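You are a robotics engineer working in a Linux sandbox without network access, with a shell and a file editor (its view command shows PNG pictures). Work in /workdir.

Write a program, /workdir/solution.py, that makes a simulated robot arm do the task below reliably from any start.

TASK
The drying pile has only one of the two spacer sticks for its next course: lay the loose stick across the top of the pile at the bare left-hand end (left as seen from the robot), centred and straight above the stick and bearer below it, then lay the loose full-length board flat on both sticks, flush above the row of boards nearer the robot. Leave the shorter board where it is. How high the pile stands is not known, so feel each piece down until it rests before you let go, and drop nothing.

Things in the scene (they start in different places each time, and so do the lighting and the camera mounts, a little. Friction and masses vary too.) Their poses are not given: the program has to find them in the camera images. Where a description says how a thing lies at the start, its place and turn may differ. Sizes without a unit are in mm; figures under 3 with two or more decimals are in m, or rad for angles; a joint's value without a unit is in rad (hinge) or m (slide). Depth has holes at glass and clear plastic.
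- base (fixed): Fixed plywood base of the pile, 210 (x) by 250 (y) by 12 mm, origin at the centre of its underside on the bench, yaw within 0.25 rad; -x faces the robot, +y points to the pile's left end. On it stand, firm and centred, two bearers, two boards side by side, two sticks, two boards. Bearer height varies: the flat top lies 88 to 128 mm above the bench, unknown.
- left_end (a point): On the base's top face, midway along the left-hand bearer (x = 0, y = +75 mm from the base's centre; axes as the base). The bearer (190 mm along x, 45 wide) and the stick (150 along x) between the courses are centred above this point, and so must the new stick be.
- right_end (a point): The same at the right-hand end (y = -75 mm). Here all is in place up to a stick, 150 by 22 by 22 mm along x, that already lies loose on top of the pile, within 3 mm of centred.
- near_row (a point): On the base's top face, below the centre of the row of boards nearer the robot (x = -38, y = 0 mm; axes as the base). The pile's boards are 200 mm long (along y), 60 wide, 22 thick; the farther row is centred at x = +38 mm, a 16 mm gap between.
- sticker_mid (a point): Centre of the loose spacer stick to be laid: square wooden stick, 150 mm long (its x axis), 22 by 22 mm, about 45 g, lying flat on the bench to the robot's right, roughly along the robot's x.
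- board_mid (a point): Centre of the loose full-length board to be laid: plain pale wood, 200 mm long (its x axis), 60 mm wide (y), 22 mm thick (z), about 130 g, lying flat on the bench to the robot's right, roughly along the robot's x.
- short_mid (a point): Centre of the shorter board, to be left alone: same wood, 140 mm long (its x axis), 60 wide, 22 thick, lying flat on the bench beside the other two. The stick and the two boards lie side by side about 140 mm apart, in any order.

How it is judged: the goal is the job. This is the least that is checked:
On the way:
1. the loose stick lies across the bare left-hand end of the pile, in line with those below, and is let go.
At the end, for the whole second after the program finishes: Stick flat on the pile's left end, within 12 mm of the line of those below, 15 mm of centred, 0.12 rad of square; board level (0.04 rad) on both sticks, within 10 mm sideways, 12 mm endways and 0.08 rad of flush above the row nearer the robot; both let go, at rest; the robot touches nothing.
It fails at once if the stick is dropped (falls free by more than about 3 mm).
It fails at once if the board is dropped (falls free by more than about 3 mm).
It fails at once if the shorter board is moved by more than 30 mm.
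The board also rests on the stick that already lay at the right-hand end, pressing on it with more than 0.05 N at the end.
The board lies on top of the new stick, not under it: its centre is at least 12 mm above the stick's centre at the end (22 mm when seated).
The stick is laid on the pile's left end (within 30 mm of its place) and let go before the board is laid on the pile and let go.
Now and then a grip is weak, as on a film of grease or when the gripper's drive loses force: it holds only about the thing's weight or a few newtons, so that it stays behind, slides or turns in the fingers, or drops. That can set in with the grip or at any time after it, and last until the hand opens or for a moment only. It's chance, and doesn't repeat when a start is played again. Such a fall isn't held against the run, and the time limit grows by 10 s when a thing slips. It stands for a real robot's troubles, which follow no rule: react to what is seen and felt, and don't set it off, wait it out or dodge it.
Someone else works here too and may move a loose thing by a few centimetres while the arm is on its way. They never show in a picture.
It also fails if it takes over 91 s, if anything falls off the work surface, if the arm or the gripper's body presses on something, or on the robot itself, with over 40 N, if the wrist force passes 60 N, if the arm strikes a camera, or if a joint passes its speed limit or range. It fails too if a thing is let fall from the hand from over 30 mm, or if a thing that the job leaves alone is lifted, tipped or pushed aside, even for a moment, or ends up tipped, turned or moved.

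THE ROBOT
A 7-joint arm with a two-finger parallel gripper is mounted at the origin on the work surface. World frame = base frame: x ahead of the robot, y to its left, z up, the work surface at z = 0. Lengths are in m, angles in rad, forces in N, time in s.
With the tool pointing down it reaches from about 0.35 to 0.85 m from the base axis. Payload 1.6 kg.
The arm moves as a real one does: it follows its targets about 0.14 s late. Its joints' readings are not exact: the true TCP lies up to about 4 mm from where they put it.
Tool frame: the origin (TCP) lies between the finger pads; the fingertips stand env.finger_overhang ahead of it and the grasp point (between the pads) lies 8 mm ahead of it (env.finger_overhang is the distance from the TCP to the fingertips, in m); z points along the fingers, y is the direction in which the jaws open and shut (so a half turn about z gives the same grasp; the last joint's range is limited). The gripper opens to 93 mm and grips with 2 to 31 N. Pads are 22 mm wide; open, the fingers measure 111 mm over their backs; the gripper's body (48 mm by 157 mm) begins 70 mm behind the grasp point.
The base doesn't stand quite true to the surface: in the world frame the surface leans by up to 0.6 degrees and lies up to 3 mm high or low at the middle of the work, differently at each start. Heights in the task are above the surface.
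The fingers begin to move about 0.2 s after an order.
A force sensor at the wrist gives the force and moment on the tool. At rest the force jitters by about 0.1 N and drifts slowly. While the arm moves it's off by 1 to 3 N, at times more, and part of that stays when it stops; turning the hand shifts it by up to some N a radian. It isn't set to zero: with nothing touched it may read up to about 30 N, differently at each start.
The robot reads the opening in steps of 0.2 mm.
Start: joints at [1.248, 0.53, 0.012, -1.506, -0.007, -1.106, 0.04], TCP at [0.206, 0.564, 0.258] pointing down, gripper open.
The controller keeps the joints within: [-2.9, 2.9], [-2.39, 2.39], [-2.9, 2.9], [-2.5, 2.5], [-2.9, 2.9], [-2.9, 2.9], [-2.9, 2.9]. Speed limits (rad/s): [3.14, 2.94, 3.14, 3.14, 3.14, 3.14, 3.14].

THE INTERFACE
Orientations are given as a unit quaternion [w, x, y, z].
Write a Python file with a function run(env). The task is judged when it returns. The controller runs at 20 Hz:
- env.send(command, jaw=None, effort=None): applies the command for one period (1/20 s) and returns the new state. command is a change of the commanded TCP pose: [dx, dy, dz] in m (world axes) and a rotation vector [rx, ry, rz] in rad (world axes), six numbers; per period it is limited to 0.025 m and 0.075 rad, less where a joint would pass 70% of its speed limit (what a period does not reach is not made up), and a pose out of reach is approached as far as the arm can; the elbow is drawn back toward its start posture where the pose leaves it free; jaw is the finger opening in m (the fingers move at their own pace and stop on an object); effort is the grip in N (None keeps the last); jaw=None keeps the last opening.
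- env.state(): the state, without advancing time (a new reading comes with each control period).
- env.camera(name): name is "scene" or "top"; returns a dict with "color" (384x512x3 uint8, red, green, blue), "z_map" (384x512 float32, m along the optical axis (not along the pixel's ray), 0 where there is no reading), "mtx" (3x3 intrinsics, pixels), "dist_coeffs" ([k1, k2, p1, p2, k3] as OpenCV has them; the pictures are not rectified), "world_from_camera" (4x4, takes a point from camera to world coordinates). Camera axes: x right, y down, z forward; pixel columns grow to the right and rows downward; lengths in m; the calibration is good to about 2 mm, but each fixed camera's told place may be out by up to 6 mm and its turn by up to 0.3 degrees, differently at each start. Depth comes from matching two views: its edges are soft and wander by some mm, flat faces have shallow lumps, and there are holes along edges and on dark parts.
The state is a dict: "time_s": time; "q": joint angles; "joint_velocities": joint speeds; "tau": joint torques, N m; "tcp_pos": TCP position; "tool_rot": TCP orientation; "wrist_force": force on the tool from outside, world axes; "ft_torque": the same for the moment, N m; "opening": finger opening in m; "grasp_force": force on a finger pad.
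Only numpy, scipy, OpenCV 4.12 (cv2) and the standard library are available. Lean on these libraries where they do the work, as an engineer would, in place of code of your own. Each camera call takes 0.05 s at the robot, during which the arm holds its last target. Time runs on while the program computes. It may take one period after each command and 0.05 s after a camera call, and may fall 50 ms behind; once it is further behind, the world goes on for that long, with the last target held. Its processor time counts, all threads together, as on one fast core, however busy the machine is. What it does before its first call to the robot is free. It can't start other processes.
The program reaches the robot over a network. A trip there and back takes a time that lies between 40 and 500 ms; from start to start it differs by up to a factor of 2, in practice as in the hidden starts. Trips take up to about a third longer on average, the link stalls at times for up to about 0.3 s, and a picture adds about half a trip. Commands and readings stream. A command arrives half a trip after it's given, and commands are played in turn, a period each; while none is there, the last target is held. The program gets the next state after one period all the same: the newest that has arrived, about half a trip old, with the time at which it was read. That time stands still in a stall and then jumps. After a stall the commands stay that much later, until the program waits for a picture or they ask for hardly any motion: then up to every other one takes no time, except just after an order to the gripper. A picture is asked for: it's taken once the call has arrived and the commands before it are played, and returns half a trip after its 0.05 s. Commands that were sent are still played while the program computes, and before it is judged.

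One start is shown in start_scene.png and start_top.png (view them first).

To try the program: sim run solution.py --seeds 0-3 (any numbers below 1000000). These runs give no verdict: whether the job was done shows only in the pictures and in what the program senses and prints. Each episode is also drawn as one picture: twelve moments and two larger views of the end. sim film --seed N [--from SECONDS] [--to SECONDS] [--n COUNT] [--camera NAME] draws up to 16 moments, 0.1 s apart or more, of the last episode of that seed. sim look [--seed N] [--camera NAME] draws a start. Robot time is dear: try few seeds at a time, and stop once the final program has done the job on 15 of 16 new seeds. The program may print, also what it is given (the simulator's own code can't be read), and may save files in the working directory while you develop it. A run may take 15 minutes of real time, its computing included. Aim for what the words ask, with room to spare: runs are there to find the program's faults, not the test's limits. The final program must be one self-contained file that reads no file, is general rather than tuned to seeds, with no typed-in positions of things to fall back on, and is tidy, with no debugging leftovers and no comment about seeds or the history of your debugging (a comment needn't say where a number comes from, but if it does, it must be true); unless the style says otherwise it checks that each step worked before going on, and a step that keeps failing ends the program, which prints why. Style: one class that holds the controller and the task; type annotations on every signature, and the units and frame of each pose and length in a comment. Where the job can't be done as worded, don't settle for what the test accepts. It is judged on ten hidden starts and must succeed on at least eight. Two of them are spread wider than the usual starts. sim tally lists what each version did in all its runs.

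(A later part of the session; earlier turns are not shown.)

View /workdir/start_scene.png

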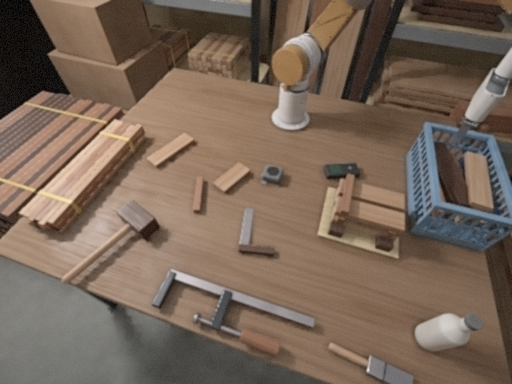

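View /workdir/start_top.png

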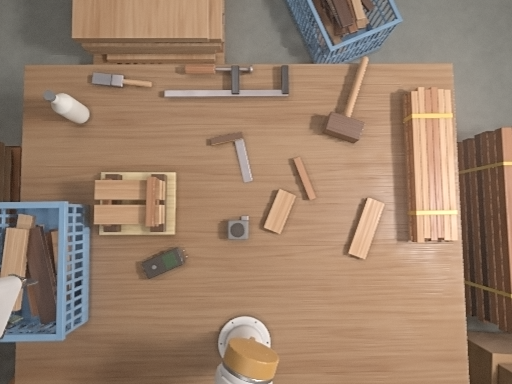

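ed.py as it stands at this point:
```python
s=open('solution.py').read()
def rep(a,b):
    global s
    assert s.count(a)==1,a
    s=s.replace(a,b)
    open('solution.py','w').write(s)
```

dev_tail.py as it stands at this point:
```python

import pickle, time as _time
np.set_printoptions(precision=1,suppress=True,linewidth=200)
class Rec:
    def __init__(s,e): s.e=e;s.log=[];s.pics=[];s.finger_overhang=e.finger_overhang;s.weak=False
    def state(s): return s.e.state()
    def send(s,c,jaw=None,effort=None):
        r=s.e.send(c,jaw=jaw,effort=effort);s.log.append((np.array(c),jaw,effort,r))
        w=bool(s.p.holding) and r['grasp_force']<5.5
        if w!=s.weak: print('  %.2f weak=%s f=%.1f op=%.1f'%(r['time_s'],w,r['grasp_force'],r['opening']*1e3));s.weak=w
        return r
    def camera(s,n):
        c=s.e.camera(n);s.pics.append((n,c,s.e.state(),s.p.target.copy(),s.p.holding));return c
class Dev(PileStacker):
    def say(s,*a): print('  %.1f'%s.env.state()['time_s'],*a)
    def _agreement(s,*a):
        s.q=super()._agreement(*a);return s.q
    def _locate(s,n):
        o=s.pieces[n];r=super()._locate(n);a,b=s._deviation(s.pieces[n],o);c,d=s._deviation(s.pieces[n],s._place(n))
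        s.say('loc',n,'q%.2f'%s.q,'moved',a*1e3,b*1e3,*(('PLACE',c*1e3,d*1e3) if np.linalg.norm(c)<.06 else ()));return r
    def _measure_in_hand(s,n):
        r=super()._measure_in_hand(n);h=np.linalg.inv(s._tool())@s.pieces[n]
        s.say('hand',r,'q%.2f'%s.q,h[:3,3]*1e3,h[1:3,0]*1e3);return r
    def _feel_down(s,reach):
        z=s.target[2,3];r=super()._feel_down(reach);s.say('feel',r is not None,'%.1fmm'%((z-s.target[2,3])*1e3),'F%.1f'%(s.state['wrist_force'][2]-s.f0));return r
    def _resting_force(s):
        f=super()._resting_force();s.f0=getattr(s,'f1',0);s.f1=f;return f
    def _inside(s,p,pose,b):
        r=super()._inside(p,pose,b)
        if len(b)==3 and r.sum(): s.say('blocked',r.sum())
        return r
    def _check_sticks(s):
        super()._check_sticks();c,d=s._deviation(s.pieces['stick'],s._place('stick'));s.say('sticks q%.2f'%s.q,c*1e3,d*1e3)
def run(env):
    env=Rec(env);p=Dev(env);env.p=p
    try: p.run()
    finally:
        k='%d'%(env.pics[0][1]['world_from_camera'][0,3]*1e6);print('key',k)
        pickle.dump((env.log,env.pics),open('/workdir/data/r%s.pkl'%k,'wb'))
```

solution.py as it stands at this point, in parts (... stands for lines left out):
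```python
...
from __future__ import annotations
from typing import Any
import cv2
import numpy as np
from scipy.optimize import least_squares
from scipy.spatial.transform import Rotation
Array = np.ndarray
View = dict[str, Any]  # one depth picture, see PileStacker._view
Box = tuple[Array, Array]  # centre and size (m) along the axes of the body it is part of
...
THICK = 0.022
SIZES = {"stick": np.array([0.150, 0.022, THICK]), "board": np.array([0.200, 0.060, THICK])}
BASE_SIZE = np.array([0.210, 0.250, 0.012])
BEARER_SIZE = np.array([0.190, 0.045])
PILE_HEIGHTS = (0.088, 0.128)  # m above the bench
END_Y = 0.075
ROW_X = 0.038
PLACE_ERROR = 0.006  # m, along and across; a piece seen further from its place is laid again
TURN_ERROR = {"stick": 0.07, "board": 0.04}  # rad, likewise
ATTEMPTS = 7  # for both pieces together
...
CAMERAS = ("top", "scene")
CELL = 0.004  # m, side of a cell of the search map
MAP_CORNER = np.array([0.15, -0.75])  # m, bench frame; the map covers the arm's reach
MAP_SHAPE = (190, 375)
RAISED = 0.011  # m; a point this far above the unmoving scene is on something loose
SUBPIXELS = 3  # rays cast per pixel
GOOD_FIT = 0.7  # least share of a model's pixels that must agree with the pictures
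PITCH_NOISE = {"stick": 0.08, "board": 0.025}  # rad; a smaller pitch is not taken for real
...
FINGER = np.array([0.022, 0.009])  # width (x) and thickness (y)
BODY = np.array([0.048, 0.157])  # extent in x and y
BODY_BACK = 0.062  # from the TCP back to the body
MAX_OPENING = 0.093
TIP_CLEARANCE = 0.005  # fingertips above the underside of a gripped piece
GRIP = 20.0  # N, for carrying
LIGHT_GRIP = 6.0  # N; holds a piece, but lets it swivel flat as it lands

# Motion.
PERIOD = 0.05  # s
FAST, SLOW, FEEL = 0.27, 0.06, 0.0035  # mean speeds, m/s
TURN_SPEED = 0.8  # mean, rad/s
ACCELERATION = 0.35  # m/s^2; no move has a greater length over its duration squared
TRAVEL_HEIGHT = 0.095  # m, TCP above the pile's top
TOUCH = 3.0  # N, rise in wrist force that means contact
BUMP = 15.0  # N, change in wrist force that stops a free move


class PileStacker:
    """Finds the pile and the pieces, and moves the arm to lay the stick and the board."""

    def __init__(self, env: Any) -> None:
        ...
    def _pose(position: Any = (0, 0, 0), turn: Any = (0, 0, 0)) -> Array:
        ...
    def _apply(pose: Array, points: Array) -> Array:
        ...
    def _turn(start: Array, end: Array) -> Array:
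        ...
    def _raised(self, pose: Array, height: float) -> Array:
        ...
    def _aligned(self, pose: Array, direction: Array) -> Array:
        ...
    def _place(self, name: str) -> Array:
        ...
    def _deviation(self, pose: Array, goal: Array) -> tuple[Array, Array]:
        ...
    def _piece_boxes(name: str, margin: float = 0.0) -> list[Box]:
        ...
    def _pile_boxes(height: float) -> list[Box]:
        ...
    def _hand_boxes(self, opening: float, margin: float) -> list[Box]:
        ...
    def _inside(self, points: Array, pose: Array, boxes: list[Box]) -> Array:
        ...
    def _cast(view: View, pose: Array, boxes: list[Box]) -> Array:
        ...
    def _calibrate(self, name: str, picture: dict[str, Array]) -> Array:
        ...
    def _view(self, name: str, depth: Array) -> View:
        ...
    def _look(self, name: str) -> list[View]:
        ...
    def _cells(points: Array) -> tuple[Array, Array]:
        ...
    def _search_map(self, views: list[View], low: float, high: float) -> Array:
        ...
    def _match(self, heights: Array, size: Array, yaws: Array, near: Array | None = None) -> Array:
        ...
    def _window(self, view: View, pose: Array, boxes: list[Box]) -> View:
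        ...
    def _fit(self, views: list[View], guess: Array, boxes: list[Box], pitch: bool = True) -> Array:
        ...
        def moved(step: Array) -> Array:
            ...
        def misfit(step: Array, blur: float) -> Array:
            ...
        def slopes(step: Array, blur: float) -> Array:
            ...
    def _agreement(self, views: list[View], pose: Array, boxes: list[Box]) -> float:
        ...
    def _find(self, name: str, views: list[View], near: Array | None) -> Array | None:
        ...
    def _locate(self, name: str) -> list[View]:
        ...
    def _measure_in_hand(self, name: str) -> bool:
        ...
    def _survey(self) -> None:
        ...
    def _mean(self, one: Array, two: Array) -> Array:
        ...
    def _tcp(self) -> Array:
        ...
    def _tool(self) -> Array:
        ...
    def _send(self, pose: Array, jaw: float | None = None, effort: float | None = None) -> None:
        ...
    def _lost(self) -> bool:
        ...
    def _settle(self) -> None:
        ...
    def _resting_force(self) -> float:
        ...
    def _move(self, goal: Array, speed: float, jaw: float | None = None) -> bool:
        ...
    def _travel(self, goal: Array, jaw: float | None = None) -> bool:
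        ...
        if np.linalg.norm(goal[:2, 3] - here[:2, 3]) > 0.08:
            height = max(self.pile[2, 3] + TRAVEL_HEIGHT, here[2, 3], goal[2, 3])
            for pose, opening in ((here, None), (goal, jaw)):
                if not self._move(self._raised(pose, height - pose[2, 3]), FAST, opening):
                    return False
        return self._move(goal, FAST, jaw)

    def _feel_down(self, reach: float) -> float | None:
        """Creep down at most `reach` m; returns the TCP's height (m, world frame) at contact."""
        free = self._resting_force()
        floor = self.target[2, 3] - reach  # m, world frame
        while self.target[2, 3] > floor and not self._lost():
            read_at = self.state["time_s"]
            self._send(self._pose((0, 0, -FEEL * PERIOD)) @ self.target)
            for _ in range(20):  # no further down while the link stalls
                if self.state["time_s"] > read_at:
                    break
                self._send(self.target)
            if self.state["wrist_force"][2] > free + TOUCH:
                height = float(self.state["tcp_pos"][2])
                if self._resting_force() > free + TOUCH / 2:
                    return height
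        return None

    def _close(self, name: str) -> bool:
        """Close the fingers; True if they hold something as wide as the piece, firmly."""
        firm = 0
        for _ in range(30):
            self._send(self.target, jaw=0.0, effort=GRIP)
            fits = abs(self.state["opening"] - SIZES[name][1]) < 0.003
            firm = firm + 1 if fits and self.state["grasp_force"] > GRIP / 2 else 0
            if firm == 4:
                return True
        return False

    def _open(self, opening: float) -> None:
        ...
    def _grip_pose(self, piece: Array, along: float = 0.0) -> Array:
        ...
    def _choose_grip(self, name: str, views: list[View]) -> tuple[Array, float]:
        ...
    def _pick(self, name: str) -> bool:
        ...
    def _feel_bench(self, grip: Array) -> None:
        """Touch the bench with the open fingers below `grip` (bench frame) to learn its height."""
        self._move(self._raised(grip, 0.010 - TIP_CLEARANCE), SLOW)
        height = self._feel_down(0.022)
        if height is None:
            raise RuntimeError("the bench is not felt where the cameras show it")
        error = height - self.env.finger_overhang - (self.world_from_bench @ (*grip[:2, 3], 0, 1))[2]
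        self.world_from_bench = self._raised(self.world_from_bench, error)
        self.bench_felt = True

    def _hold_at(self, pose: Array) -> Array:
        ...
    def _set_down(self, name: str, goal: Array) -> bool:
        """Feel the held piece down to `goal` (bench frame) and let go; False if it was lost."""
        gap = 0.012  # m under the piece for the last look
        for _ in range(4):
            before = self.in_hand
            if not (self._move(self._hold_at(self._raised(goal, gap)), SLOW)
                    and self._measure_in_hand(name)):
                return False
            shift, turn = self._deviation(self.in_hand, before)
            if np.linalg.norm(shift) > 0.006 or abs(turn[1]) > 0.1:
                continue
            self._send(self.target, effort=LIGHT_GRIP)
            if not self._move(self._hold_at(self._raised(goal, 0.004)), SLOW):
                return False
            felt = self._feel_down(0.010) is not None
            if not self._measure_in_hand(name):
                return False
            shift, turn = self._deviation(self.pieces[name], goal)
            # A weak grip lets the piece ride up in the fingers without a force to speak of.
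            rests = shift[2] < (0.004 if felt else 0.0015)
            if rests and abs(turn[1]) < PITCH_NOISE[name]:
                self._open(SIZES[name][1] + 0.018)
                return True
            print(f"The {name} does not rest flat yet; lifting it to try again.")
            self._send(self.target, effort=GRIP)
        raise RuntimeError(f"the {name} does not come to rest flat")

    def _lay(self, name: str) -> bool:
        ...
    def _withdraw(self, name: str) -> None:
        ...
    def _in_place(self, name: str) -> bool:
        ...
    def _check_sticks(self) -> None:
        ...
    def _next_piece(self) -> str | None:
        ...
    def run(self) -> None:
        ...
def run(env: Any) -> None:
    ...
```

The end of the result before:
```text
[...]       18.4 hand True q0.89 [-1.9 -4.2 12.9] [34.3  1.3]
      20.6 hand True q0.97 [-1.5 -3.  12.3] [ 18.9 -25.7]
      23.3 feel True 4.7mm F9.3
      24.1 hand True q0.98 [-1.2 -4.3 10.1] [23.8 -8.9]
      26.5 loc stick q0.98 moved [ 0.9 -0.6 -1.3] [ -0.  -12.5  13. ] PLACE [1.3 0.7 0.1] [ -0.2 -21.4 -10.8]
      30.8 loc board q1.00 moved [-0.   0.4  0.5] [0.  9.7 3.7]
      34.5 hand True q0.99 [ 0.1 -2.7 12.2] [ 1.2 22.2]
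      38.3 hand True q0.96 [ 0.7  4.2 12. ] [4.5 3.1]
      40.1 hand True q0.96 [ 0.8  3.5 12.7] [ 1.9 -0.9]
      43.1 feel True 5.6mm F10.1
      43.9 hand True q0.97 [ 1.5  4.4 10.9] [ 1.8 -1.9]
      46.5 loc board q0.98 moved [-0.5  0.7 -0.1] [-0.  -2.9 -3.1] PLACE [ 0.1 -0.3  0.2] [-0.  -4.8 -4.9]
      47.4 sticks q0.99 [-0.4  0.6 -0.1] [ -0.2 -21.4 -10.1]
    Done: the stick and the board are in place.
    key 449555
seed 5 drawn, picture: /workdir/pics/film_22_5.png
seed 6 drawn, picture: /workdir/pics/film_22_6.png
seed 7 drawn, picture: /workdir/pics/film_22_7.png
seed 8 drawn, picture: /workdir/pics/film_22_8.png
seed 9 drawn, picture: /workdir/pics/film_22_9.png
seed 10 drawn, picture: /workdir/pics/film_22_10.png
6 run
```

```bash
cd /workdir; python3 - <<'E'
from ed import *
import ed
a=ed.s.index('    def _feel_down');b=ed.s.index('    def _close')
rep(ed.s[a:b],'''    def _feel_down(self, reach: float, touch: float, speed: float) -> bool:
        """Creep down `reach` m at `speed` m/s; True, at once, if the wrist force rises by `touch` N."""
        free = self._resting_force()
        floor = self.target[2, 3] - reach  # m, world frame
        pressed = 0
        for _ in range(int(2 * reach / speed / PERIOD)):
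            read_at = self.state["time_s"]
            self._send(self._pose((0, 0, -speed * PERIOD)) @ self.target)
            for _ in range(20):  # no further down while the link stalls
                if self.state["time_s"] > read_at:
                    break
                self._send(self.target)
        return False

''')
a=ed.s.index('    def _feel_down');b=ed.s.index('    def _close')
rep(ed.s[a:b],'''    def _feel_down(self, reach: float, touch: float, speed: float) -> bool:
        """Creep down up to `reach` m at `speed` m/s; True if the wrist force rose by `touch` N."""
        free = self._resting_force()
        floor = self.target[2, 3] - reach  # m, world frame
        while self.target[2, 3] > floor and not self._lost():
            read_at = self.state["time_s"]
            self._send(self._pose((0, 0, -speed * PERIOD)) @ self.target)
            for _ in range(20):  # no further down while the link stalls
                if self.state["time_s"] > read_at:
                    break
                self._send(self.target)
            if self.state["wrist_force"][2] > free + touch:
                return True
        return self._resting_force() > free + touch

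''')
rep('''        self._move(self._raised(grip, 0.010 - TIP_CLEARANCE), SLOW)
        height = self._feel_down(0.022)
        if height is None:
            raise RuntimeError("the bench is not felt where the cameras show it")
        error = height - self.env.finger_overhang - (self.world_from_bench @ (*grip[:2, 3], 0, 1))[2]
        self.world_from_bench = self._raised(self.world_from_bench, error)
''','''        self._move(self._raised(grip, 0.009 - TIP_CLEARANCE), SLOW)
        if not self._feel_down(0.020, *FEEL_BENCH):
            raise RuntimeError("the bench is not felt where the cameras show it")
        touched = self._tcp()
        self._send(touched)  # the commands run ahead of the readings: take the excess back
        error = self._tool()[2, 3] - self.env.finger_overhang
        self.world_from_bench = self._pose((0, 0, error)) @ self.world_from_bench
''')
rep('''        touched = self._tcp()
        self._send(touched)  #''','''        self._send(self._tcp())  #''')
rep("felt = self._feel_down(0.010) is not None","felt = self._feel_down(0.010, *FEEL_PIECE)")
rep("FAST, SLOW, FEEL = 0.27, 0.06, 0.0035  # mean","FAST, SLOW = 0.27, 0.06  # mean")
rep("TOUCH = 3.0  # N, rise in wrist force that means contact\n","""FEEL_BENCH = (1.5, 0.0025)  # rise in wrist force (N) that means contact, and speed (m/s)
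FEEL_PIECE = (3.0, 0.0035)  # likewise; more force than a piece needs to swivel in a light grip
""")
d=open('dev_tail.py').read()
d=d.replace("_feel_down(s,reach)","_feel_down(s,*a)").replace("_feel_down(reach);s.say('feel',r is not None","_feel_down(*a);s.say('feel',r").replace("-s.f0)","-s.f1)")
open('dev_tail.py','w').write(d)
E
cat > inj_tail.py <<'E'

_send=Rec.send
def send(s,c,jaw=None,effort=None):
    p=s.p;t=p._tool()
    if not hasattr(s,'n'): s.n=0;s.done=False
    if not s.done and p.holding==WHO and COND(t,p): s.done=True;s.n=14;print('  INJECT',t[:3,3]*1e3)
    if s.n:
        s.n-=1;jaw=SIZES[WHO][1]+.006 if s.n>8 else 0.0
    return _send(s,c,jaw,effort)
Rec.send=send
E
mk(){ cat solution.py dev_tail.py inj_tail.py > $1; echo "WHO='$2'; COND=lambda t,p: $3" >> $1; }
mk i1.py stick "t[2,3]>.15 and t[1,3]>-.1"; mk i2.py board "t[2,3]>.15 and t[1,3]>p.pile[1,3]-.015"; mk i3.py stick "t[2,3]>.15 and t[1,3]>p.pile[1,3]-.04"; mk i4.py board "t[2,3]>.15 and t[1,3]>-.12"
for i in 1 2 3 4; do sim run i$i.py --seeds 1$i; done
```

```text
seed 11: ran (59.48 s, 3.16 s of it while the program computed)
  peaks (forces smoothed over 0.04 s; joint_speed as a share of its limit): {'wrist_N': 9.78, 'joint_speed': 0.25}
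  printed:
      8.1 loc stick q0.98 moved [ 0.5 -0.5 -0.4] [ 0.   5.4 -8. ]
      8.1 blocked 1
      13.2 feel True 9.3mm F1.5
      16.2 hand True q0.92 [-1.9  1.2 13. ] [ 2.6 28.1]
      INJECT [601.2 -98.7 188.4]
      18.73 weak=True f=0.2 op=22.3
    The stick slipped out of the fingers.
      19.12 weak=False f=0.0 op=2.9
      21.3 loc stick q0.97 moved [  54.6 -116.3 -155.8] [  -3.8 -115.5   15.3]
      24.3 loc stick q0.97 moved [-0.7  0.6  1.3] [4.7 9.9 0.7]
      27.7 hand True q0.91 [ 1.1 -1.2 13.8] [ 5.9 -8.1]
      30.4 hand True q0.88 [ 2.7 -0.8 15.9] [ 43.8 -58.9]
      32.4 hand True q0.92 [ 1.9 -1.2 14.1] [ 32.6 -36.8]
      34.7 feel True 4.5mm F6.1
      35.4 hand True q0.93 [ 2.7 -1.4 14.8] [ 28.5 -28. ]
      37.8 loc stick q0.90 moved [-0.1 -1.8  1.3] [-0.2 24.6 17.7] PLACE [ 0.5 -1.6  0.1] [ -0.1  -3.4 -10.8]
      42.5 loc board q1.00 moved [ 0.5  0.5 -0.9] [-0.  -2.  11.3]
      46.1 hand True q0.96 [-0.1  0.8 13.4] [ 5.6 15.8]
      50.0 hand True q0.95 [-0.1 -2.  13.8] [11.2  1.1]
      51.7 hand True q0.97 [ 0.6 -2.4 14.7] [ 0.2 -0.4]
      54.3 feel True 5.6mm F4.2
      55.1 hand True q0.96 [ 0.1 -2.  13.8] [7.3 3.3]
      57.3 loc board q0.97 moved [ 0.2 -0.6  0.3] [-0.  -1.7 -6. ] PLACE [-0.3 -1.  -0.5] [ -0.    1.6 -13.3]
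      58.1 sticks q0.98 [-0.1 -2.   0.3] [-0.1 -3.4 -5.4]
    Done: the stick and the board are in place.
    key 406773
seed 11 drawn, picture: /workdir/pics/film_23_11.png
1 run
seed 12: ran (61.88 s, 2.98 s of it while the program computed)
  peaks (forces smoothed over 0.04 s; joint_speed as a share of its limit): {'wrist_N': 15.87, 'joint_speed': 0.32}
  printed:
      7.2 loc stick q0.97 moved [-1.   0.6  1.9] [ 0.  46.6  0.4]
      10.3 feel True 4.0mm F3.8
      13.7 hand True q0.94 [ 1.1 -4.6 15.8] [  0.9 -57.4]
      17.5 hand True q0.94 [ 2.  -2.3 11.4] [12.3 15.1]
      19.9 hand True q0.95 [ 2.1 -2.6 12.8] [ 10.2 -33.3]
      22.2 feel True 4.7mm F3.2
      23.2 hand True q0.97 [ 2.9 -3.  11.3] [  3.3 -18.4]
      25.9 loc stick q0.97 moved [-0.6  0.1 -0.2] [ -0.1 -13.5 -14.3] PLACE [0.2 0.5 0.6] [ -0.  -31.9 -17.6]
      31.6 loc board q0.99 moved [-0.2  0.4 -0.3] [-0.   4.1  3.8]
      35.5 hand True q0.98 [-0.5 -2.2 13. ] [13.   5.4]
      INJECT [603.7 178.8 210.1]
      39.16 weak=True f=0.0 op=63.1
      40.2 hand False q0.98 [-663.3 -122.1  169.2] [994.7   5.4]
    The board slipped out of the fingers.
      40.29 weak=False f=0.0 op=0.5
      42.2 loc board q0.97 moved [  1.4  -9.3 -51.1] [-0.   9.5 -9.2] PLACE [ 1.4 -9.3 -0.1] [-0.   9.5 -9.2]
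      43.2 sticks q1.00 [-0.6 -0.5 -0.7] [ -0.6 -31.9  17.6]
      45.4 loc board q0.98 moved [ 0.3  0.2 -0. ] [ 0.1 -5.5  8.3] PLACE [ 1.7 -9.1 -0.2] [ 0.   4.  -0.9]
      49.3 hand True q0.96 [-0.6  2.7 13.8] [7.  4.1]
      51.1 hand True q0.96 [-1.1  2.6 13. ] [ 4.3 -5.7]
      53.2 hand True q0.96 [ 0.   3.  13.3] [2.6 9.9]
      55.8 feel True 5.6mm F3.9
      56.8 hand True q0.96 [-0.   3.2 12.1] [5.7 4.5]
      59.4 loc board q0.97 moved [-0.8 -0.1 -0. ] [ 0.   4.  -3.5] PLACE [-0.8 -0.2 -0.4] [ 0.   8.5 -9.3]
      60.4 sticks q0.98 [ 0.2 -0.1  0.4] [ -0.4 -31.9   3. ]
    Done: the stick and the board are in place.
    key 416252
seed 12 drawn, picture: /workdir/pics/film_24_12.png
1 run
seed 13: ran (18.55 s, 0.98 s of it while the program computed)
  peaks (forces smoothed over 0.04 s; joint_speed as a share of its limit): {'wrist_N': 7.49, 'joint_speed': 0.25}; upsets: ['sticker was moved 32 mm at 4.6 s']
  printed:
      7.4 loc stick q1.00 moved [-16.1 -28.7   1.1] [ 0.  16.3 28.7]
    The stick has moved; following it.
      9.0 loc stick q1.00 moved [ 1.1 -0.2 -0.6] [ -0.3 -22.4   7.9]
      9.0 blocked 58
      9.0 blocked 55
      9.0 blocked 61
      9.0 blocked 40
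      9.0 blocked 69
      9.0 blocked 19
      9.0 blocked 15
      9.0 blocked 22
      9.0 blocked 2
      14.2 feel True 9.3mm F2.9
    Stopped: the stick is felt in the hand but can't be made out there.
    key 445814
seed 13 drawn, picture: /workdir/pics/film_25_13.png
1 run
seed 14: ran (76.4 s, 4.21 s of it while the program computed)
  peaks (forces smoothed over 0.04 s; joint_speed as a share of its limit): {'wrist_N': 9.62, 'joint_speed': 0.46}
  printed:
      9.8 loc stick q1.00 moved [-0.3 -0.3 -0.5] [  0.3   7.  -14. ]
      13.9 feel True 6.5mm F1.8
      17.5 hand True q0.94 [ 0.7 -5.1 15.6] [ 4.7 -8.9]
      22.0 hand True q0.90 [ 2.3 -5.6 11.2] [ 20.1 -25.2]
      24.5 hand True q0.95 [ 2.6 -5.  12.3] [ 40.2 -33.1]
      27.1 feel True 5.4mm F3.6
      28.1 hand True q0.97 [ 2.8 -5.4 10.9] [24.7 -8.4]
      30.8 loc stick q0.96 moved [-0.8 -0.3  0.4] [ -0.1 -19.2  -2.6] PLACE [-0.6  0.2  0.4] [ -0.3 -27.6 -27.2]
      35.5 loc board q0.99 moved [0.2 0.3 0.5] [0.  8.6 3. ]
      39.6 hand True q0.98 [ 0.2 -8.  13.6] [25.2 -1.9]
      INJECT [ 551.1 -118.1  213.9]
      41.52 weak=True f=0.0 op=61.0
    The board slipped out of the fingers.
      41.92 weak=False f=0.0 op=28.7
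      44.0 loc board q0.91 moved [  73.5   11.1 -140.2] [-157.8  493.1  285.9]
      45.0 sticks q0.98 [-1.1 -0.5 -0.1] [ -0.8 -27.6   3.3]
      52.0 loc board q0.99 moved [-190.5   78.7 -154. ] [  382.9  -392.3 -1188.2]
    The board has moved; following it.
      57.9 loc board q0.99 moved [ 0.2  0.2 -0.3] [-0.   4.8 -4. ]
      62.0 hand True q0.99 [-1.5 -4.4 12. ] [-21.5  -3.1]
      65.6 hand True q0.95 [ 0.6  1.6 12.6] [-34.5  13.2]
      67.5 hand True q0.96 [ 0.9  2.2 13.2] [-24.9  15. ]
      70.2 feel True 5.4mm F3.9
      71.2 hand True q0.96 [ 0.9  3.  12.4] [-21.2  17.7]
      73.9 loc board q0.97 moved [-0.4  0.8 -0.1] [-0.2 -4.3 -0.2] PLACE [-0.4  0.  -0.8] [-0.1 13.4 21. ]
      74.9 sticks q0.96 [-2.5  8.9  0.1] [ -0.5 -27.6 -14.4]
    Stopped: the stick has shifted under the board.
    key 430137
seed 14 drawn, picture: /workdir/pics/film_26_14.png
1 run
```

```bash
cd /workdir; cat > pv.py <<'E'
import pickle,sys,numpy as np,cv2
log,pics=pickle.load(open('data/r%s.pkl'%sys.argv[1],'rb'))
print([(i//2,round(p[2]['time_s'],1)) for i,p in enumerate(pics)][::2])
ids=[int(a) for a in sys.argv[3:]]
cv2.imwrite(sys.argv[2],np.vstack([np.hstack([cv2.resize(pics[2*i+k][1]['color'][70:320,90:450,::-1],None,fx=1.5,fy=1.5,interpolation=cv2.INTER_CUBIC) for i in ids]) for k in (0,1)]))
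E
python3 pv.py 445814 a.png 0 2 3; python3 pv.py 430137 b.png 9 12 13 19
```

View /workdir/a.png

View /workdir/b.png

```text
[(0, 0.2), (1, 7.0), (2, 8.6), (3, 16.8)]
[(0, 0.3), (1, 9.2), (2, 17.0), (3, 21.5), (4, 24.0), (5, 27.6), (6, 30.2), (7, 35.0), (8, 39.1), (9, 43.4), (10, 44.6), (11, 51.0), (12, 57.4), (13, 61.5), (14, 65.1), (15, 67.1), (16, 70.8), (17, 73.3), (18, 74.5)]
Traceback (most recent call last):
  File "/workdir/pv.py", line 5, in <module>
    cv2.imwrite(sys.argv[2],np.vstack([np.hstack([cv2.resize(pics[2*i+k][1]['color'][70:320,90:450,::-1],None,fx=1.5,fy=1.5,interpolation=cv2.INTER_CUBIC) for i in ids]) for k in (0,1)]))
                                                             ~~~~^^^^^^^
IndexError: list index out of range
```

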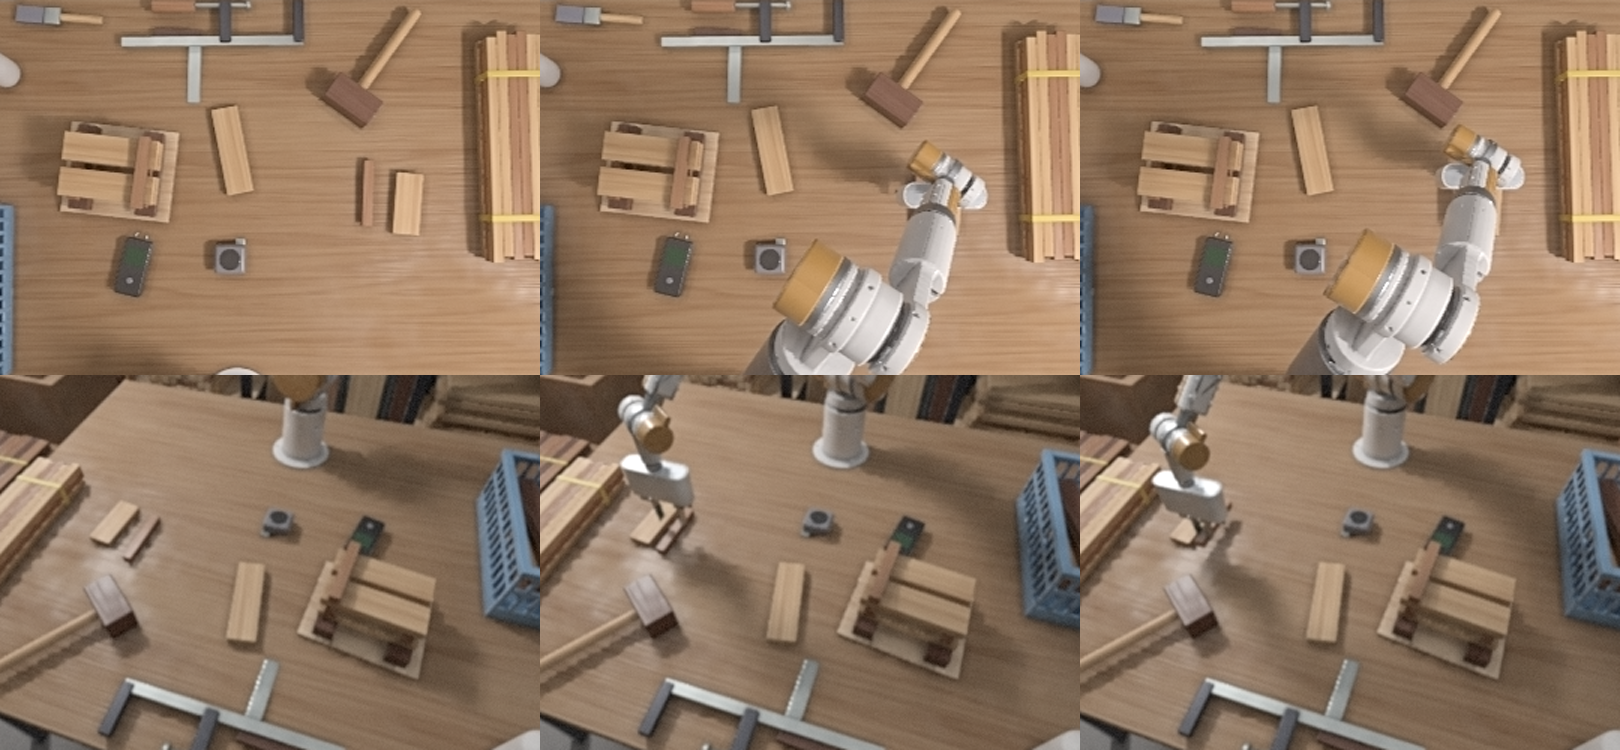

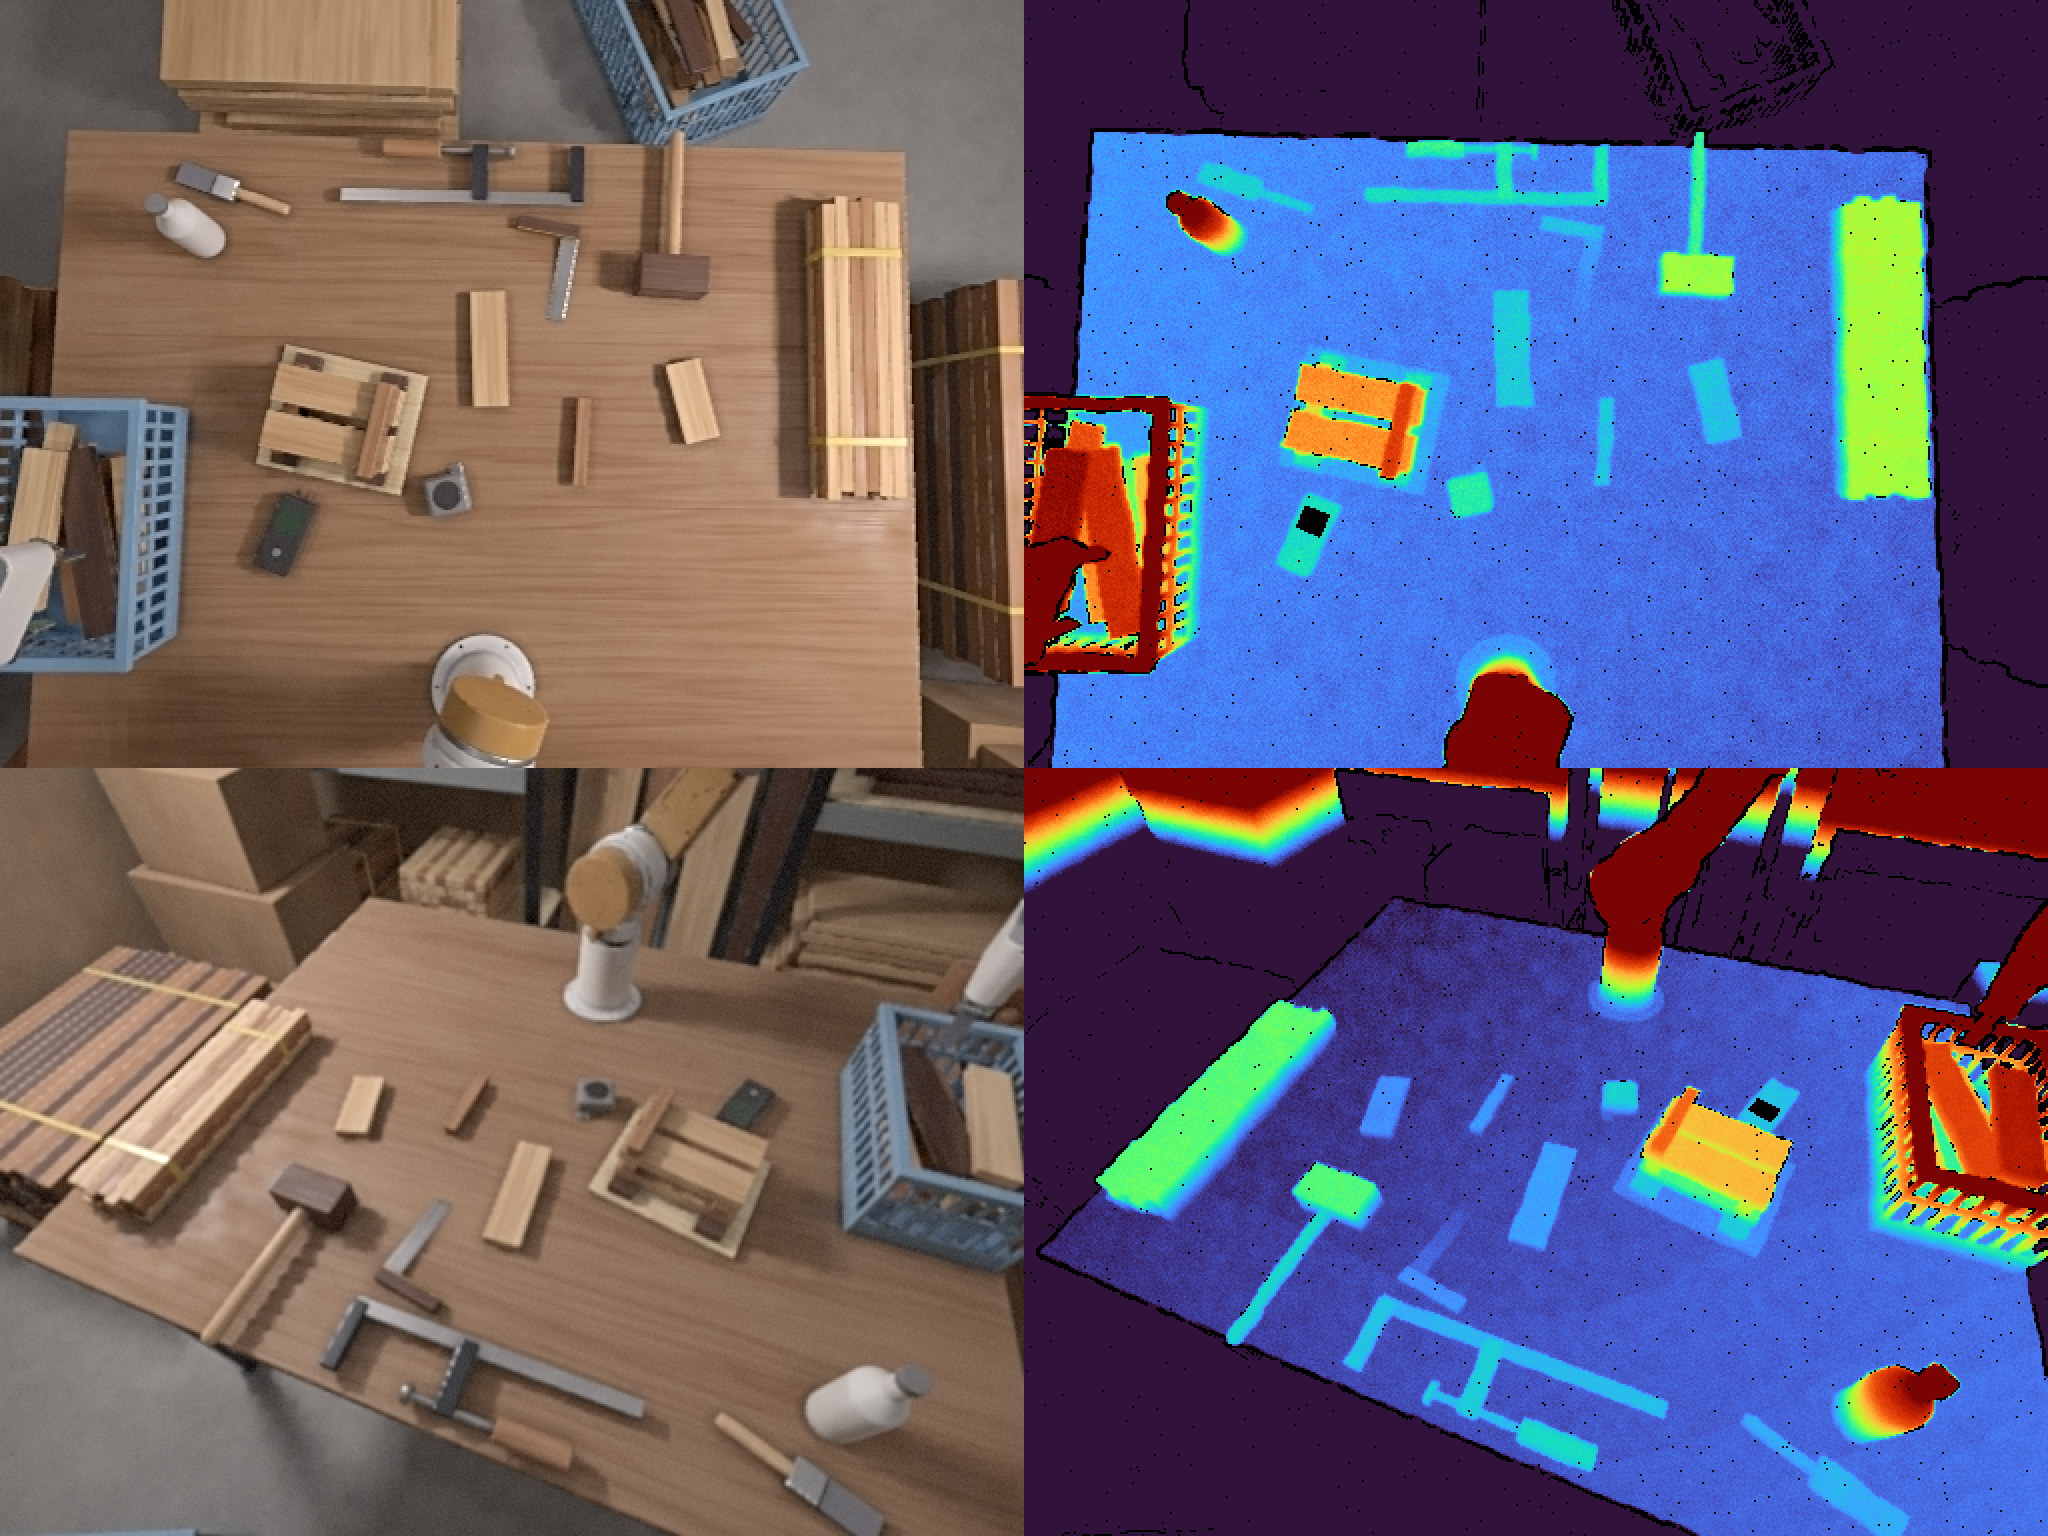

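```bash
cd /workdir; python3 pv.py 430137 b.png 9 11 12 18; sim film --seed 14 --from 41 --to 57 --n 16
```

View /workdir/b.png

```bash
cd /workdir; cat > rp.py <<'E'
import pickle,glob,numpy as np,cv2,solution as S
np.set_printoptions(linewidth=250,precision=1,suppress=True)
class E:
    finger_overhang=.019
    def __init__(s,k): s.log,s.pics=pickle.load(open('data/r%s.pkl'%k,'rb'));s.i=0
    def camera(s,n): s.i+=1;assert s.pics[s.i-1][0]==n;return s.pics[s.i-1][1]
    def state(s): return s.pics[min(s.i,len(s.pics)-1)][2]
def load(k):
    e=E(k);p=S.PileStacker(e);p._survey();p._settle=lambda:None;return p
def at(p,i):
    p.env.i=2*i;p.state=p.env.state();p.target=p.env.pics[2*i][3];p.holding=p.env.pics[2*i][4]
KEYS=[f[6:-4] for f in sorted(glob.glob('data/r*.pkl')) if f!='data/r414455.pkl']
E
cat > hand.py <<'E'
from rp import *
rows=[]
for k in KEYS[:8]:
    p=load(k);at(p,1);v=p._look('stick');im=np.zeros((330,500,3),np.uint8)
    for w,c in zip(v,((0,255,0),(80,120,255))):
        P=p._apply(np.linalg.inv(p._tool()),w['points'][w['depth']>0])*1e3
        P=P[(abs(P[:,0])<45)&(abs(P[:,1])<95)&(P[:,2]<22)&(P[:,2]>-140)]
        for x,y,z in P: cv2.circle(im,(int(190+2*y),int(280+2*z)),1,c,-1);cv2.circle(im,(int(440+1.3*x),int(280+2*z)),1,c,-1)
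    for ce,sz in p._hand_boxes(p.state['opening'],0):
        a,b=(ce-sz/2)*1e3,(ce+sz/2)*1e3
        cv2.rectangle(im,(int(190+2*a[1]),int(280+2*a[2])),(int(190+2*b[1]),int(280+2*b[2])),(255,255,255));cv2.rectangle(im,(int(440+1.3*a[0]),int(280+2*a[2])),(int(440+1.3*b[0]),int(280+2*b[2])),(255,255,255))
    cv2.putText(im,k,(5,320),0,.5,(255,255,255));rows.append(im)
cv2.imwrite('a.png',np.vstack([np.hstack(rows[:4]),np.hstack(rows[4:])]))
E
python3 hand.py
```

View /workdir/a.png

```text
[(0, 0.3), (1, 9.2), (2, 17.0), (3, 21.5), (4, 24.0), (5, 27.6), (6, 30.2), (7, 35.0), (8, 39.1), (9, 43.4), (10, 44.6), (11, 51.0), (12, 57.4), (13, 61.5), (14, 65.1), (15, 67.1), (16, 70.8), (17, 73.3), (18, 74.5)]
picture: /workdir/pics/part_0_14.png
```

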